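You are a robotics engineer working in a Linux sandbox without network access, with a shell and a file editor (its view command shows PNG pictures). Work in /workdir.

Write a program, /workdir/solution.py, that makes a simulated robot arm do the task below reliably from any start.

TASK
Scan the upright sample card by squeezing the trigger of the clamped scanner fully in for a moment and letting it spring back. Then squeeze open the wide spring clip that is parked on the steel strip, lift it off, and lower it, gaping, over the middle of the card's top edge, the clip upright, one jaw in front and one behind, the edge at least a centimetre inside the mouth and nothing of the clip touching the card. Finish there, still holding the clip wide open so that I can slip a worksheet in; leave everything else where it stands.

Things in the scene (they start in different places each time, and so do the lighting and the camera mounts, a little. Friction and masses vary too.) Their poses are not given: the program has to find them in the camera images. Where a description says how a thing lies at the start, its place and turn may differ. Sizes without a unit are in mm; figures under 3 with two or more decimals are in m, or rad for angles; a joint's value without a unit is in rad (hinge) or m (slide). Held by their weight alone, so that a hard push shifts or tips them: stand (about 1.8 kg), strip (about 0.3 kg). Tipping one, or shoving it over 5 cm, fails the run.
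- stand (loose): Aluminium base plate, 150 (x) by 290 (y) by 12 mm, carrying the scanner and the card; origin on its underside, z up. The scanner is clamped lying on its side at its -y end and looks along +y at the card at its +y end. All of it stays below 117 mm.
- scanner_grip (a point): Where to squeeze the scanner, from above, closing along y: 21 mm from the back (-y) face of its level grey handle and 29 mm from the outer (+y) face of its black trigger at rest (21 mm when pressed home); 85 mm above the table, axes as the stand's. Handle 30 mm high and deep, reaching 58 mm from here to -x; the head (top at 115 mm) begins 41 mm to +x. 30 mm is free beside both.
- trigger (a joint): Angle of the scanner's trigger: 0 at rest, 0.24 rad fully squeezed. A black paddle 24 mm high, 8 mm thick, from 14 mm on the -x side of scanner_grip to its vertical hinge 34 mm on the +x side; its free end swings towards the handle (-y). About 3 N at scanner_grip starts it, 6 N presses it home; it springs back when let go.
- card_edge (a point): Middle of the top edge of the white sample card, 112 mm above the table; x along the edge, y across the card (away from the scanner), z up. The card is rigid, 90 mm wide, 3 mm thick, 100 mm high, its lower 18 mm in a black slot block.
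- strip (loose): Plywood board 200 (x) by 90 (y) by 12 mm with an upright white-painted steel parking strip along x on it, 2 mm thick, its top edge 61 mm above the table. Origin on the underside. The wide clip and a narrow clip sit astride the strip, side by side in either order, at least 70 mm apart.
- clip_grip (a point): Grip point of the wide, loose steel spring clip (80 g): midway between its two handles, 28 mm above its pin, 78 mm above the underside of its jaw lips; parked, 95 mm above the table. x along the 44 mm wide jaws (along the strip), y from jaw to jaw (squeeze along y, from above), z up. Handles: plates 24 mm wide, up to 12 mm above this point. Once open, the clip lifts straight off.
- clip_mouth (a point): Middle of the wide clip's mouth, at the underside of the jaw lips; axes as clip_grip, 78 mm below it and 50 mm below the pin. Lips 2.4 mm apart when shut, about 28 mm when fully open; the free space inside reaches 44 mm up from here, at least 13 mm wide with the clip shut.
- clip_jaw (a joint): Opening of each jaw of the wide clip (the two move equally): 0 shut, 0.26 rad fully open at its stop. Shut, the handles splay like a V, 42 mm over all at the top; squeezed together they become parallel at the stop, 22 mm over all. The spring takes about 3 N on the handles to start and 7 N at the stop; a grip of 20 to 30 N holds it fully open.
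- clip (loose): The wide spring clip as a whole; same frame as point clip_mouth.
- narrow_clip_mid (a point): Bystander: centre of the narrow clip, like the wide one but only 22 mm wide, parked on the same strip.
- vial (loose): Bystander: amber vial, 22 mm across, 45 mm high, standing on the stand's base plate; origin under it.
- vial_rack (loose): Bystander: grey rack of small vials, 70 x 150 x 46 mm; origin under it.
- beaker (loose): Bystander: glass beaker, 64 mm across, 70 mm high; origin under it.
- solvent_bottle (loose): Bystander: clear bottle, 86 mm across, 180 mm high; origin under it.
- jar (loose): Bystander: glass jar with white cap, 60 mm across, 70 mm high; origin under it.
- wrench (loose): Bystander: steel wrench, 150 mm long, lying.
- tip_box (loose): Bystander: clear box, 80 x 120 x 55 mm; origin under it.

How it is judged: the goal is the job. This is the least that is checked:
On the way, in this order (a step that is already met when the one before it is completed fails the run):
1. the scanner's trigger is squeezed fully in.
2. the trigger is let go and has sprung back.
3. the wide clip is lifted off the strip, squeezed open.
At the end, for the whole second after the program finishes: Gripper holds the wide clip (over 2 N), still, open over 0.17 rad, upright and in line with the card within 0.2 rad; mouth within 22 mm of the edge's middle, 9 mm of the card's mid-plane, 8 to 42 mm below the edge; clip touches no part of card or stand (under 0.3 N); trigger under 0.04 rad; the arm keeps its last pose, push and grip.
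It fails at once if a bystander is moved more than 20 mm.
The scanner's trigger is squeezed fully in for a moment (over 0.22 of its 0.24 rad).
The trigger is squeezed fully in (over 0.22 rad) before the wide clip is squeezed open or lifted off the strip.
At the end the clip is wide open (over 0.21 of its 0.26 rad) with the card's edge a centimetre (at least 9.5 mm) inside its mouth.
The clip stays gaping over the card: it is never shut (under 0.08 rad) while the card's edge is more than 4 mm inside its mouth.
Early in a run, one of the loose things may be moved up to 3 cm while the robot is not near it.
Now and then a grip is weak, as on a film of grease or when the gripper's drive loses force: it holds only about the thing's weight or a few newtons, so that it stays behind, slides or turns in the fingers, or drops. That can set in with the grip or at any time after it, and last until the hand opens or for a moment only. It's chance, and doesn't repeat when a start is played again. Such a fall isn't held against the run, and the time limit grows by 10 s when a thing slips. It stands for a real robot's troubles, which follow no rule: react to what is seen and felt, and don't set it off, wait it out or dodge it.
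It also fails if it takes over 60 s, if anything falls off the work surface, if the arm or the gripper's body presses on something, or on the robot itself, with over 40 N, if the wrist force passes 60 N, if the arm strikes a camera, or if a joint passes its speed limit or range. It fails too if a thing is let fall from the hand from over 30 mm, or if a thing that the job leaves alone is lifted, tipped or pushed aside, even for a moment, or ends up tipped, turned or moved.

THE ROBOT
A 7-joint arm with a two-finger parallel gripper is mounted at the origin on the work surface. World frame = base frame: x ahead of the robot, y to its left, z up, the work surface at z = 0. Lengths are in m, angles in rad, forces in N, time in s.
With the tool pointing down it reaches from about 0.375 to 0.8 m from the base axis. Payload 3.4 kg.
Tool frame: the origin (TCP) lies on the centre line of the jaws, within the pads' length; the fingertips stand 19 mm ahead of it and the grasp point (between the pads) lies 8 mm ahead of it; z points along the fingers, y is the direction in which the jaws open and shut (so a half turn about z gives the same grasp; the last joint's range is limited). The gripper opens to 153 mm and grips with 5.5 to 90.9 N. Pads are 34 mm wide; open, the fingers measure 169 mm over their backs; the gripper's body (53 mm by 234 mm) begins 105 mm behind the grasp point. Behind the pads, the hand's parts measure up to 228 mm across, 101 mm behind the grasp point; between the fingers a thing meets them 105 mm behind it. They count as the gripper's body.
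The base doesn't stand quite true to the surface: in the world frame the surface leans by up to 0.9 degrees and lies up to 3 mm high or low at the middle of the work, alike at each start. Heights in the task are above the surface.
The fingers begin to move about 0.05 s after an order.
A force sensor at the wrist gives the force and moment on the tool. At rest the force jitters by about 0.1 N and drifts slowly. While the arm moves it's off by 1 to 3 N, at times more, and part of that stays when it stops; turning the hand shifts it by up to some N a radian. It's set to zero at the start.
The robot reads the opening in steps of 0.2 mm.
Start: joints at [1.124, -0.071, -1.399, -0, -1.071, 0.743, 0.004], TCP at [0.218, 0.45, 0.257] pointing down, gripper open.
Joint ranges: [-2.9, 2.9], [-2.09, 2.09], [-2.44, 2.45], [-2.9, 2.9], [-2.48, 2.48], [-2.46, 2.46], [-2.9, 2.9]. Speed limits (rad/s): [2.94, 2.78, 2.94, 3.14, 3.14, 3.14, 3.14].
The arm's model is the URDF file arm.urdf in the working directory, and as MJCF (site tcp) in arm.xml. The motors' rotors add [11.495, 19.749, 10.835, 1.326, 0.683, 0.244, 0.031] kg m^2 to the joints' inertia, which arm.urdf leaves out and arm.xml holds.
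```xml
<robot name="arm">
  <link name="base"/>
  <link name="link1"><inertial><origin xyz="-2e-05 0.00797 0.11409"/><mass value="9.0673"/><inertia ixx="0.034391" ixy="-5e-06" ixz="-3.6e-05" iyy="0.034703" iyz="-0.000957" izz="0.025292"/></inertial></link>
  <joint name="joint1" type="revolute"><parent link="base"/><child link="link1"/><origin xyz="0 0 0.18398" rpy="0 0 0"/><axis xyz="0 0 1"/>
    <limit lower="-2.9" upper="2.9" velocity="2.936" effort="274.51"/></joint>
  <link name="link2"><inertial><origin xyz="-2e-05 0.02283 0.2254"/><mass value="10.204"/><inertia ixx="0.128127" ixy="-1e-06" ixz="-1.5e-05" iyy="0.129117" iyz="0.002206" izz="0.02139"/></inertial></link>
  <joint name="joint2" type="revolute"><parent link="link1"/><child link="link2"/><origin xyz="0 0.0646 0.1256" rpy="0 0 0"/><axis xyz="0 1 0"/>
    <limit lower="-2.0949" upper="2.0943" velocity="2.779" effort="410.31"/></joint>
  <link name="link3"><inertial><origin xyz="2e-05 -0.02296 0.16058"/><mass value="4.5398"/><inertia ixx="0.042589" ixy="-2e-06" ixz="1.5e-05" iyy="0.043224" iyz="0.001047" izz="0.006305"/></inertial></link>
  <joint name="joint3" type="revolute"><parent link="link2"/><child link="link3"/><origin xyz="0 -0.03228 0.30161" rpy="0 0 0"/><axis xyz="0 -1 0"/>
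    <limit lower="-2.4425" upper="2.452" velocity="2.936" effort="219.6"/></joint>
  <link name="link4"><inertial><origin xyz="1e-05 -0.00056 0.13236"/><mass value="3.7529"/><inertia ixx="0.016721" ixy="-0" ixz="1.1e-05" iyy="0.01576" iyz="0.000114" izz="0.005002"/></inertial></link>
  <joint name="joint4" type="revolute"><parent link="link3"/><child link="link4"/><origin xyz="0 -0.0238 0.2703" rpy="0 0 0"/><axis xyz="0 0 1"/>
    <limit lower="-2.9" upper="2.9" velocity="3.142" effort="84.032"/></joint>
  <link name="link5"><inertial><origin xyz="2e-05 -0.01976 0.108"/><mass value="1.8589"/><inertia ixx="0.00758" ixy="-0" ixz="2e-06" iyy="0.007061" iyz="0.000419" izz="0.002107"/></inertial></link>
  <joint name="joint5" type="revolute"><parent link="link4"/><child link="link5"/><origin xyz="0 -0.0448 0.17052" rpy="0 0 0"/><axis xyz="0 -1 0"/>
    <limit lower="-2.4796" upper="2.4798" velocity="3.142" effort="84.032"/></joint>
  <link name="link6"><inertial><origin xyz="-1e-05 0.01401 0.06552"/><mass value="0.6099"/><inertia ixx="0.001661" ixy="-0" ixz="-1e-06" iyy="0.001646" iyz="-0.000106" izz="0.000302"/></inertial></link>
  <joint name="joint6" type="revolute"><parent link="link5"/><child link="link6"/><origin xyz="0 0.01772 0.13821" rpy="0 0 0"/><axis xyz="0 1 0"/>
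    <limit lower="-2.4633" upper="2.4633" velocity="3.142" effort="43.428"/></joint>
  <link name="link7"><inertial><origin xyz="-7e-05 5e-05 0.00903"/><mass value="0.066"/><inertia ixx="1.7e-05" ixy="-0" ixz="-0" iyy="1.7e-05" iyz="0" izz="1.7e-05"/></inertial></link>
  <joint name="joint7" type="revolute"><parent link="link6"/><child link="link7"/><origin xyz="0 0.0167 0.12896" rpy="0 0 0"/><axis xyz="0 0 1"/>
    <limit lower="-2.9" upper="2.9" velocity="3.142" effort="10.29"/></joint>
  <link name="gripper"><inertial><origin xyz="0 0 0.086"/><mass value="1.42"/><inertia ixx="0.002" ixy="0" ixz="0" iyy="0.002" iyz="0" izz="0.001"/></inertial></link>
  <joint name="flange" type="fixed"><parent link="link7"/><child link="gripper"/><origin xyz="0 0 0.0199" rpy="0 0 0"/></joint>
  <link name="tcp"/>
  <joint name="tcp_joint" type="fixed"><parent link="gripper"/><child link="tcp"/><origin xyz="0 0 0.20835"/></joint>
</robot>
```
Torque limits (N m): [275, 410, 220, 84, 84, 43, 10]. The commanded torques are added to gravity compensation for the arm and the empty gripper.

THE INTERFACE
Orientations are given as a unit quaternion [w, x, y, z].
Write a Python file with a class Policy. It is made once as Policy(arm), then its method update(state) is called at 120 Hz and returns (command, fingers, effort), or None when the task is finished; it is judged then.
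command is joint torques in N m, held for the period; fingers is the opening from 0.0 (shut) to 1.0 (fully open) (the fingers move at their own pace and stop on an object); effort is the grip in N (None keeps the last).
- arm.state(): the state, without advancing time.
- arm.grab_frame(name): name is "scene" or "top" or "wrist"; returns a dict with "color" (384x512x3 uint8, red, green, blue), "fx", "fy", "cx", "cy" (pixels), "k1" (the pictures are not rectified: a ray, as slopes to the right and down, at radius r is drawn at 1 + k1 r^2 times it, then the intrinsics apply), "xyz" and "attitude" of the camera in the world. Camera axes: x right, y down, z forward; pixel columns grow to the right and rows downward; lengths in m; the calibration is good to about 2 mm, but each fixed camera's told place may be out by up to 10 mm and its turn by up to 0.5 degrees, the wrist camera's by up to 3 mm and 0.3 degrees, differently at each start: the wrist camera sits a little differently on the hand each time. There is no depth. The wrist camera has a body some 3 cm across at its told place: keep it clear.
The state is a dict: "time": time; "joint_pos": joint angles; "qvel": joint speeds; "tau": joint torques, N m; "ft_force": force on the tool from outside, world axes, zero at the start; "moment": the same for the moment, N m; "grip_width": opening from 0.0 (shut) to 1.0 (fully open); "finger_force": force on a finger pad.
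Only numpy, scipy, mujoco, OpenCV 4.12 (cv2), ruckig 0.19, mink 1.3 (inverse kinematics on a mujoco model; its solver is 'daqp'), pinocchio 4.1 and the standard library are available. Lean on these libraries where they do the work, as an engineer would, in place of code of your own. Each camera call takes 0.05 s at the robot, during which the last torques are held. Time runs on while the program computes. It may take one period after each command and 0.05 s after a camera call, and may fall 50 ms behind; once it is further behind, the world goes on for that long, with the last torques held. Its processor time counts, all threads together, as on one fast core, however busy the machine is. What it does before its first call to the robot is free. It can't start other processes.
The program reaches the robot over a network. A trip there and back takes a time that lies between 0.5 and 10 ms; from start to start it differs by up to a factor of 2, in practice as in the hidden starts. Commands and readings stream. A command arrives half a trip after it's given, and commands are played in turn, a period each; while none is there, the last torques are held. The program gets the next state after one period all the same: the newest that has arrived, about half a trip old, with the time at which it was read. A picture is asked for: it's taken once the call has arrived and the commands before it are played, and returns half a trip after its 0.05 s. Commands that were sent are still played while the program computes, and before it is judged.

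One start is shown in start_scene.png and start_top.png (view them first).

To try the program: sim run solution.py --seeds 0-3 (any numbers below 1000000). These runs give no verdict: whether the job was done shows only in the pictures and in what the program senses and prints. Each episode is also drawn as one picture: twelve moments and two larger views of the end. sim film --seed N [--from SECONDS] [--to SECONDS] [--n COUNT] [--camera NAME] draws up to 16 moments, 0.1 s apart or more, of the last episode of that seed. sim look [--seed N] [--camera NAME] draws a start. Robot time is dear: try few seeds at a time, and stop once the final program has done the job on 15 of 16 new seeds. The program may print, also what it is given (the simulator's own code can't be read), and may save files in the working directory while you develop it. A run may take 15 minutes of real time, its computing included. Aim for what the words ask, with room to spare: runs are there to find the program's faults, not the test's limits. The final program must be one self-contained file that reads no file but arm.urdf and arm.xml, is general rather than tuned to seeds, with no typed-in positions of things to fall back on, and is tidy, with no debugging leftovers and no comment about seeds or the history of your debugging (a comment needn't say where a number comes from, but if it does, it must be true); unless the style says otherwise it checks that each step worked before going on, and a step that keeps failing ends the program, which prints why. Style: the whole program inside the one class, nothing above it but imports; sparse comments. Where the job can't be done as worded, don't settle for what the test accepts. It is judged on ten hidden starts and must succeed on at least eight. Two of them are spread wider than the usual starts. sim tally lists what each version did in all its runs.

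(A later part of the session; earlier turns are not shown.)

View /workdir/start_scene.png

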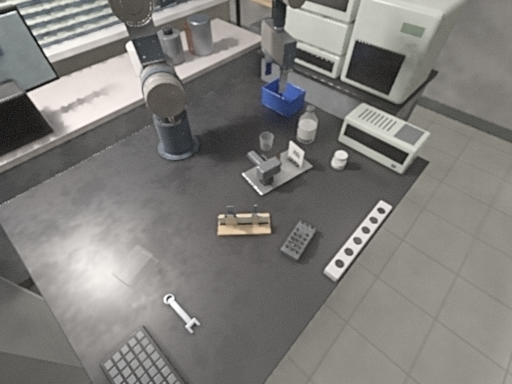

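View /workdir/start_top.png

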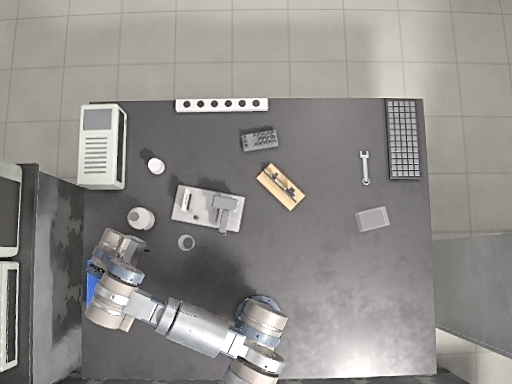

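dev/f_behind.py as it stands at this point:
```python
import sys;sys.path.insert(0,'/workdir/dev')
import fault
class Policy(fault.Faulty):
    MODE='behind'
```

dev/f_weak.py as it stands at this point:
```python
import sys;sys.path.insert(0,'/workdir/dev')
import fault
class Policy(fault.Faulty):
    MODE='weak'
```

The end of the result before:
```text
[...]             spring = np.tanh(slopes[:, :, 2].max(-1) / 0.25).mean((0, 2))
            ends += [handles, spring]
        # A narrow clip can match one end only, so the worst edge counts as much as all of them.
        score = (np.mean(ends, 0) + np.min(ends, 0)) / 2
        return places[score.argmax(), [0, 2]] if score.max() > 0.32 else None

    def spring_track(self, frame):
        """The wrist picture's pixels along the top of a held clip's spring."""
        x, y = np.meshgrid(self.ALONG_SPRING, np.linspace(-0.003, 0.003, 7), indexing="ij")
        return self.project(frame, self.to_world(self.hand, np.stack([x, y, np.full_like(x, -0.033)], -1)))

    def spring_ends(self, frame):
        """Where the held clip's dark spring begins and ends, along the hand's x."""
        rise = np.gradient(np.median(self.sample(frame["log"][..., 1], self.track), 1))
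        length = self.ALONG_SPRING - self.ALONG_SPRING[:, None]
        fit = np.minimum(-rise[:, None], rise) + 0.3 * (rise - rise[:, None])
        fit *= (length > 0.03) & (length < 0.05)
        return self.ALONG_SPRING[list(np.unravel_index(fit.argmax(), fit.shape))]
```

```bash
cd /workdir; cat >> dev/f_behind.py <<'E'
    def search(s,thing,frame,near=False):
        if near and thing=='stand' and not hasattr(s,'once'): s.once=1;print('FAULT search');return False
        return super().search(thing,frame,near)
E
mv data/run_* data/old; sim run dev/f_behind.py --seeds 103; sim run dev/f_weak.py --seeds 105
```

```text
seed 103: ran (40.14 s, 0.1 s of it while the program computed)
  peaks (forces smoothed over 0.04 s; joint_speed as a share of its limit): {'wrist_N': 4.0, 'joint_speed': 0.47}
  printed:
    FAULT search
    FAULT 23.725
    Gripping again: the fingers are not holding the clip wide open
    Done: the clip is held open over the card.
    data/run_170019_30101.pkl
seed 103 drawn, picture: /workdir/pics/film_24_103.png
1 run
seed 105: ran (44.87 s, 0.06 s of it while the program computed)
  peaks (forces smoothed over 0.04 s; joint_speed as a share of its limit): {'wrist_N': 6.1, 'joint_speed': 0.46}
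  printed:
    Squeezing again: the trigger did not go fully in and spring back
    FAULT 25.0167
    Gripping again: the fingers are not holding the clip wide open
    Done: the clip is held open over the card.
    data/run_171022_31468.pkl
seed 105 drawn, picture: /workdir/pics/film_25_105.png
1 run
```

```bash
cd /workdir; sim run solution.py --seeds 2000-2007 | grep -v 'printed:'
```

```text
seed 2000: ran (26.29 s)
  peaks (forces smoothed over 0.04 s; joint_speed as a share of its limit): {'wrist_N': 4.48, 'joint_speed': 0.44}
    Done: the clip is held open over the card.
seed 2001: ran (26.45 s)
  peaks (forces smoothed over 0.04 s; joint_speed as a share of its limit): {'wrist_N': 5.06, 'joint_speed': 0.44}
    Done: the clip is held open over the card.
seed 2002: ran (26.72 s)
  peaks (forces smoothed over 0.04 s; joint_speed as a share of its limit): {'wrist_N': 5.9, 'joint_speed': 0.45}
    Done: the clip is held open over the card.
seed 2003: ran (26.09 s)
  peaks (forces smoothed over 0.04 s; joint_speed as a share of its limit): {'wrist_N': 5.21, 'joint_speed': 0.46}
    Done: the clip is held open over the card.
seed 2004: ran (26.91 s)
  peaks (forces smoothed over 0.04 s; joint_speed as a share of its limit): {'wrist_N': 7.03, 'joint_speed': 0.44}
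    Done: the clip is held open over the card.
seed 2005: ran (26.64 s)
  peaks (forces smoothed over 0.04 s; joint_speed as a share of its limit): {'wrist_N': 4.22, 'joint_speed': 0.46}
    Done: the clip is held open over the card.
seed 2006: ran (27.19 s)
  peaks (forces smoothed over 0.04 s; joint_speed as a share of its limit): {'wrist_N': 4.79, 'joint_speed': 0.47}
    Done: the clip is held open over the card.
seed 2007: ran (26.51 s)
  peaks (forces smoothed over 0.04 s; joint_speed as a share of its limit): {'wrist_N': 5.42, 'joint_speed': 0.44}
    Done: the clip is held open over the card.
seed 2000 drawn, picture: /workdir/pics/film_33_2000.png
seed 2001 drawn, picture: /workdir/pics/film_33_2001.png
seed 2002 drawn, picture: /workdir/pics/film_33_2002.png
seed 2003 drawn, picture: /workdir/pics/film_33_2003.png
seed 2004 drawn, picture: /workdir/pics/film_33_2004.png
seed 2005 drawn, picture: /workdir/pics/film_33_2005.png
seed 2006 drawn, picture: /workdir/pics/film_33_2006.png
seed 2007 drawn, picture: /workdir/pics/film_33_2007.png
8 run
```

```bash
cd /workdir; sim run solution.py --seeds 2008-2015 | grep -v 'printed:\|drawn'; python - <<'E'
import cv2,glob,numpy as np
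im=[cv2.putText(cv2.imread(glob.glob(f'pics/film_*_{s}.png')[0])[675:1075,60:560].copy(),str(s),(5,40),0,.7,(0,255,255)) for s in range(2000,2016)]
cv2.imwrite('m.png',np.vstack([np.hstack(im[i:i+4]) for i in range(0,16,4)]))
E
```

View /workdir/m.png

```text
seed 2008: ran (27.36 s)
  peaks (forces smoothed over 0.04 s; joint_speed as a share of its limit): {'wrist_N': 5.71, 'joint_speed': 0.52}
    Done: the clip is held open over the card.
seed 2009: ran (28.42 s)
  peaks (forces smoothed over 0.04 s; joint_speed as a share of its limit): {'wrist_N': 4.65, 'joint_speed': 0.47}
    Done: the clip is held open over the card.
seed 2010: ran (26.67 s)
  peaks (forces smoothed over 0.04 s; joint_speed as a share of its limit): {'wrist_N': 4.57, 'joint_speed': 0.46}
    Done: the clip is held open over the card.
seed 2011: ran (26.53 s)
  peaks (forces smoothed over 0.04 s; joint_speed as a share of its limit): {'wrist_N': 4.2, 'joint_speed': 0.63}
    Done: the clip is held open over the card.
seed 2012: ran (26.63 s)
  peaks (forces smoothed over 0.04 s; joint_speed as a share of its limit): {'wrist_N': 5.82, 'joint_speed': 0.49}
    Done: the clip is held open over the card.
seed 2013: ran (27.32 s)
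  peaks (forces smoothed over 0.04 s; joint_speed as a share of its limit): {'wrist_N': 4.77, 'joint_speed': 0.43}
    Done: the clip is held open over the card.
seed 2014: ran (26.37 s)
  peaks (forces smoothed over 0.04 s; joint_speed as a share of its limit): {'wrist_N': 5.9, 'joint_speed': 0.46}
    Done: the clip is held open over the card.
seed 2015: ran (25.91 s)
  peaks (forces smoothed over 0.04 s; joint_speed as a share of its limit): {'wrist_N': 4.48, 'joint_speed': 0.46}
    Done: the clip is held open over the card.
8 run
```

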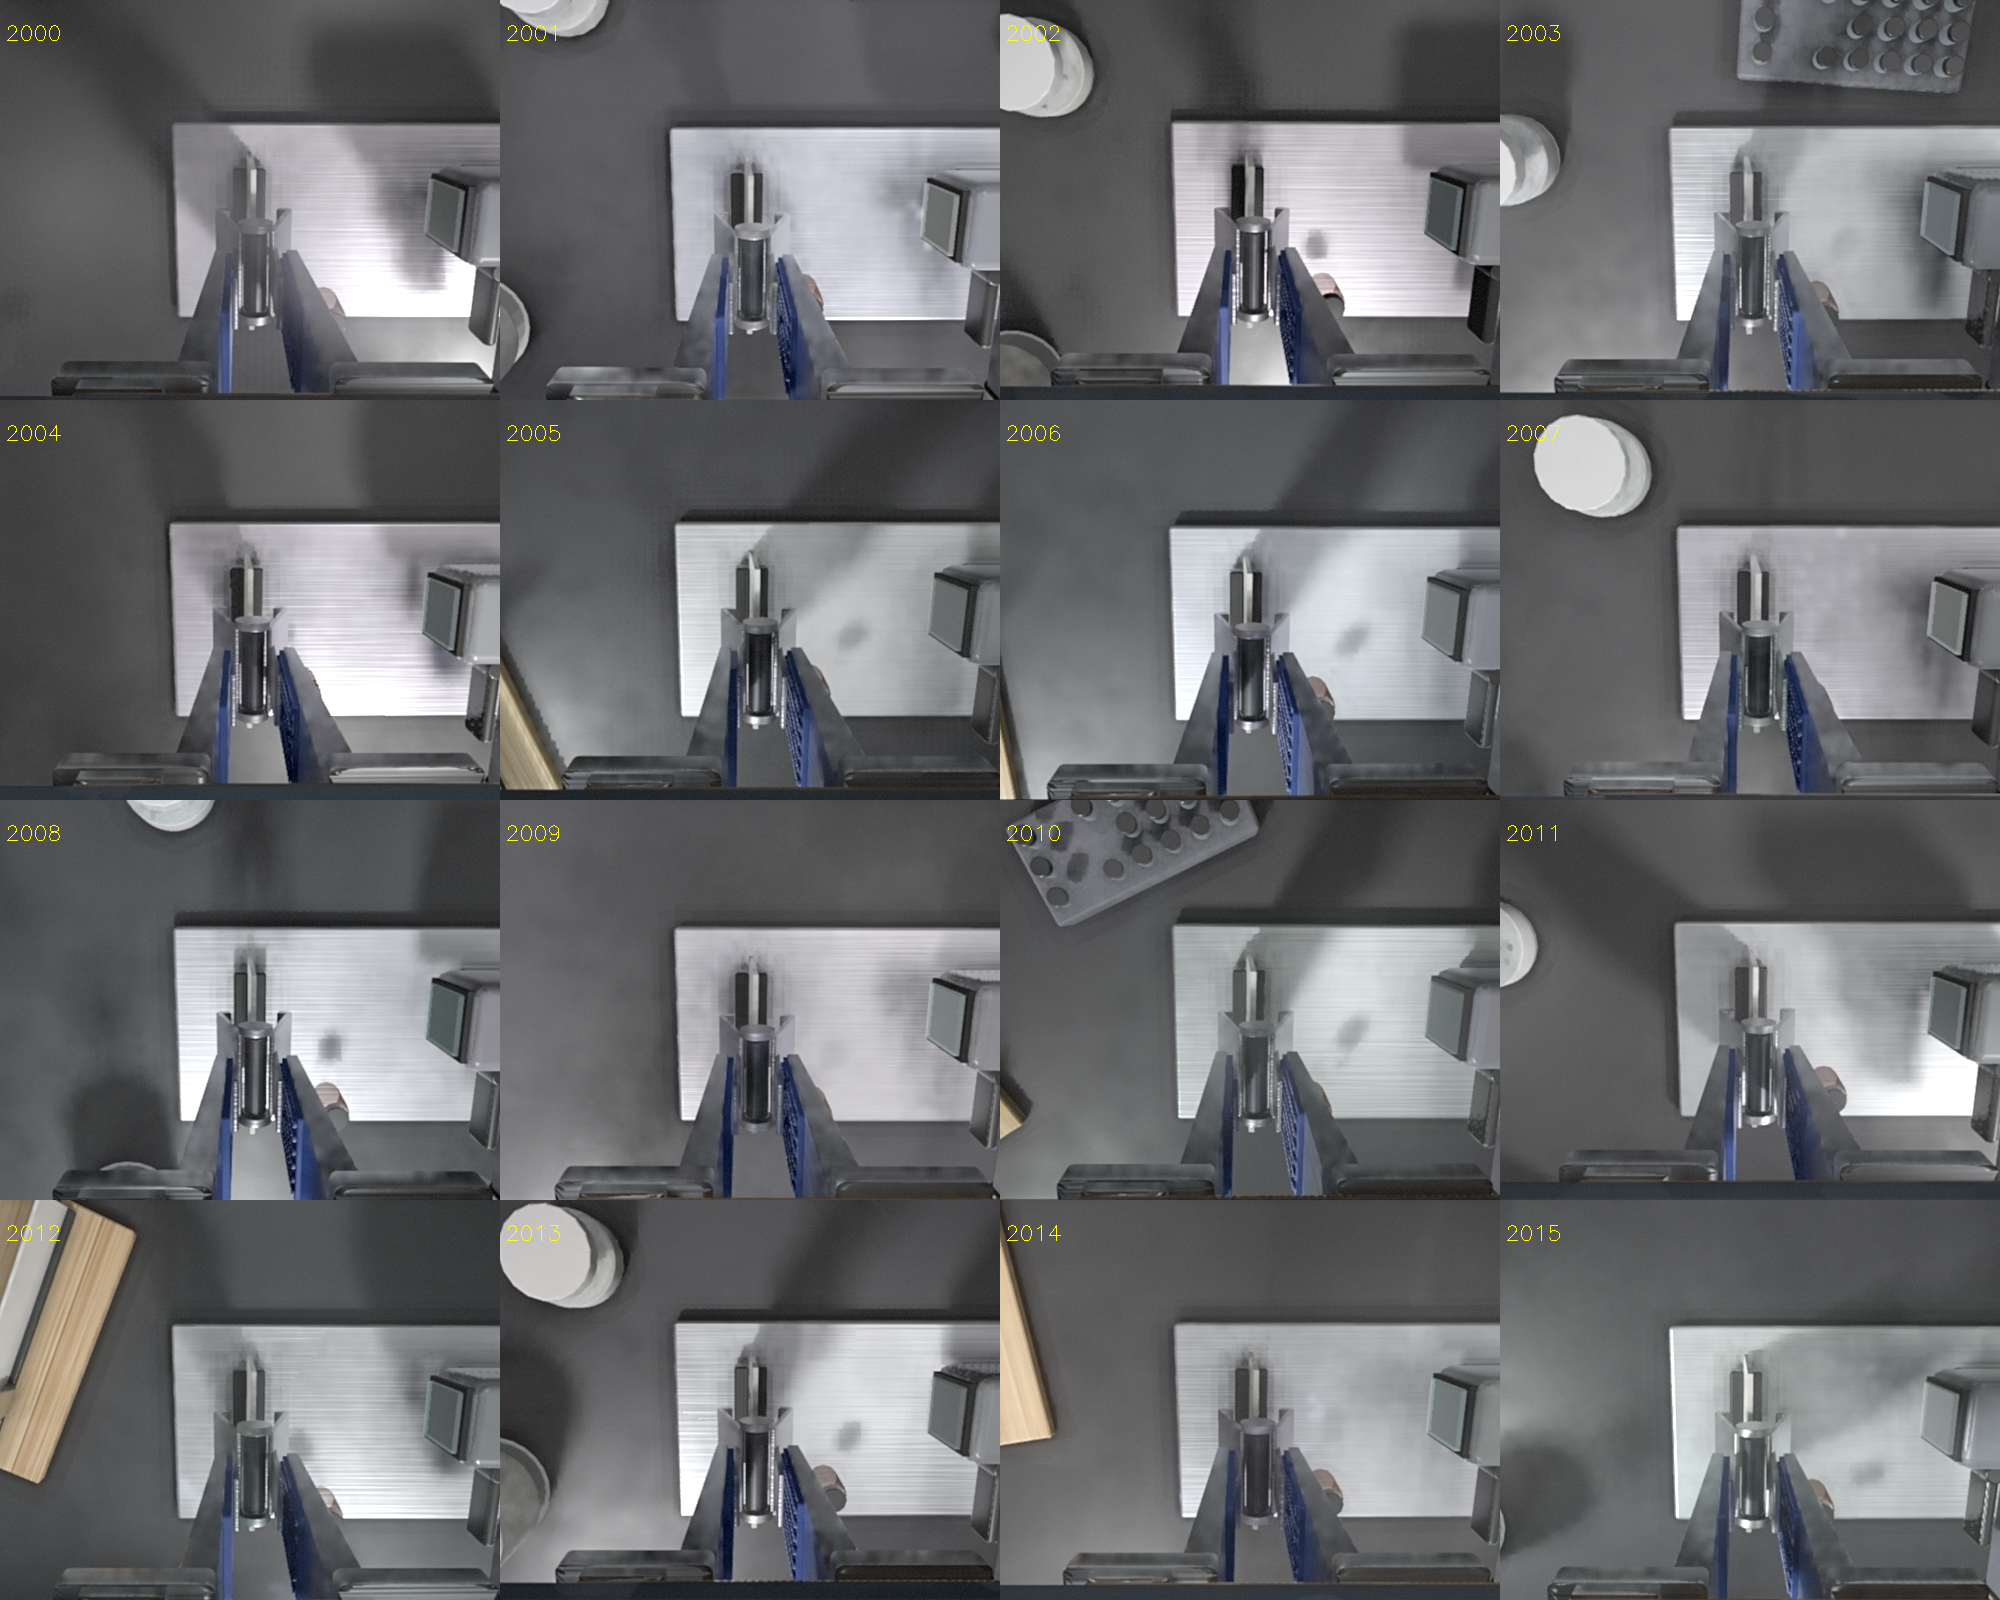

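```bash
cd /workdir; sim tally | cut -c1-220; grep -n 'note\|seed\|pickle\|open(' solution.py
```

```text
version 1, dev/probe.py: 1 runs, on seeds 0; peak wrist force 0 N, highest fall 0 mm, largest shift of a thing to be left alone 0 mm
version 2, dev/ex1.py: 2 runs, on seeds 0-1; peak wrist force 20 N, highest fall 0 mm, largest shift of a thing to be left alone 0 mm
version 3, dev/logged.py: 18 runs, on seeds 2-7,100-111; peak wrist force 38 N, highest fall 0 mm, largest shift of a thing to be left alone 2 mm
version 4, dev/f_weak.py: 2 runs, on seeds 8,105; peak wrist force 7 N, highest fall 0 mm, largest shift of a thing to be left alone 1 mm
version 5, dev/f_card.py: 1 runs, on seeds 9; peak wrist force 7 N, highest fall 0 mm, largest shift of a thing to be left alone 1 mm
version 6, dev/f_behind.py: 1 runs, on seeds 103; peak wrist force 4 N, highest fall 14 mm, largest shift of a thing to be left alone 0 mm
version 7, solution.py as it stands: 16 runs, on seeds 2000-2015; peak wrist force 7 N, highest fall 0 mm, largest shift of a thing to be left alone 1 mm
```

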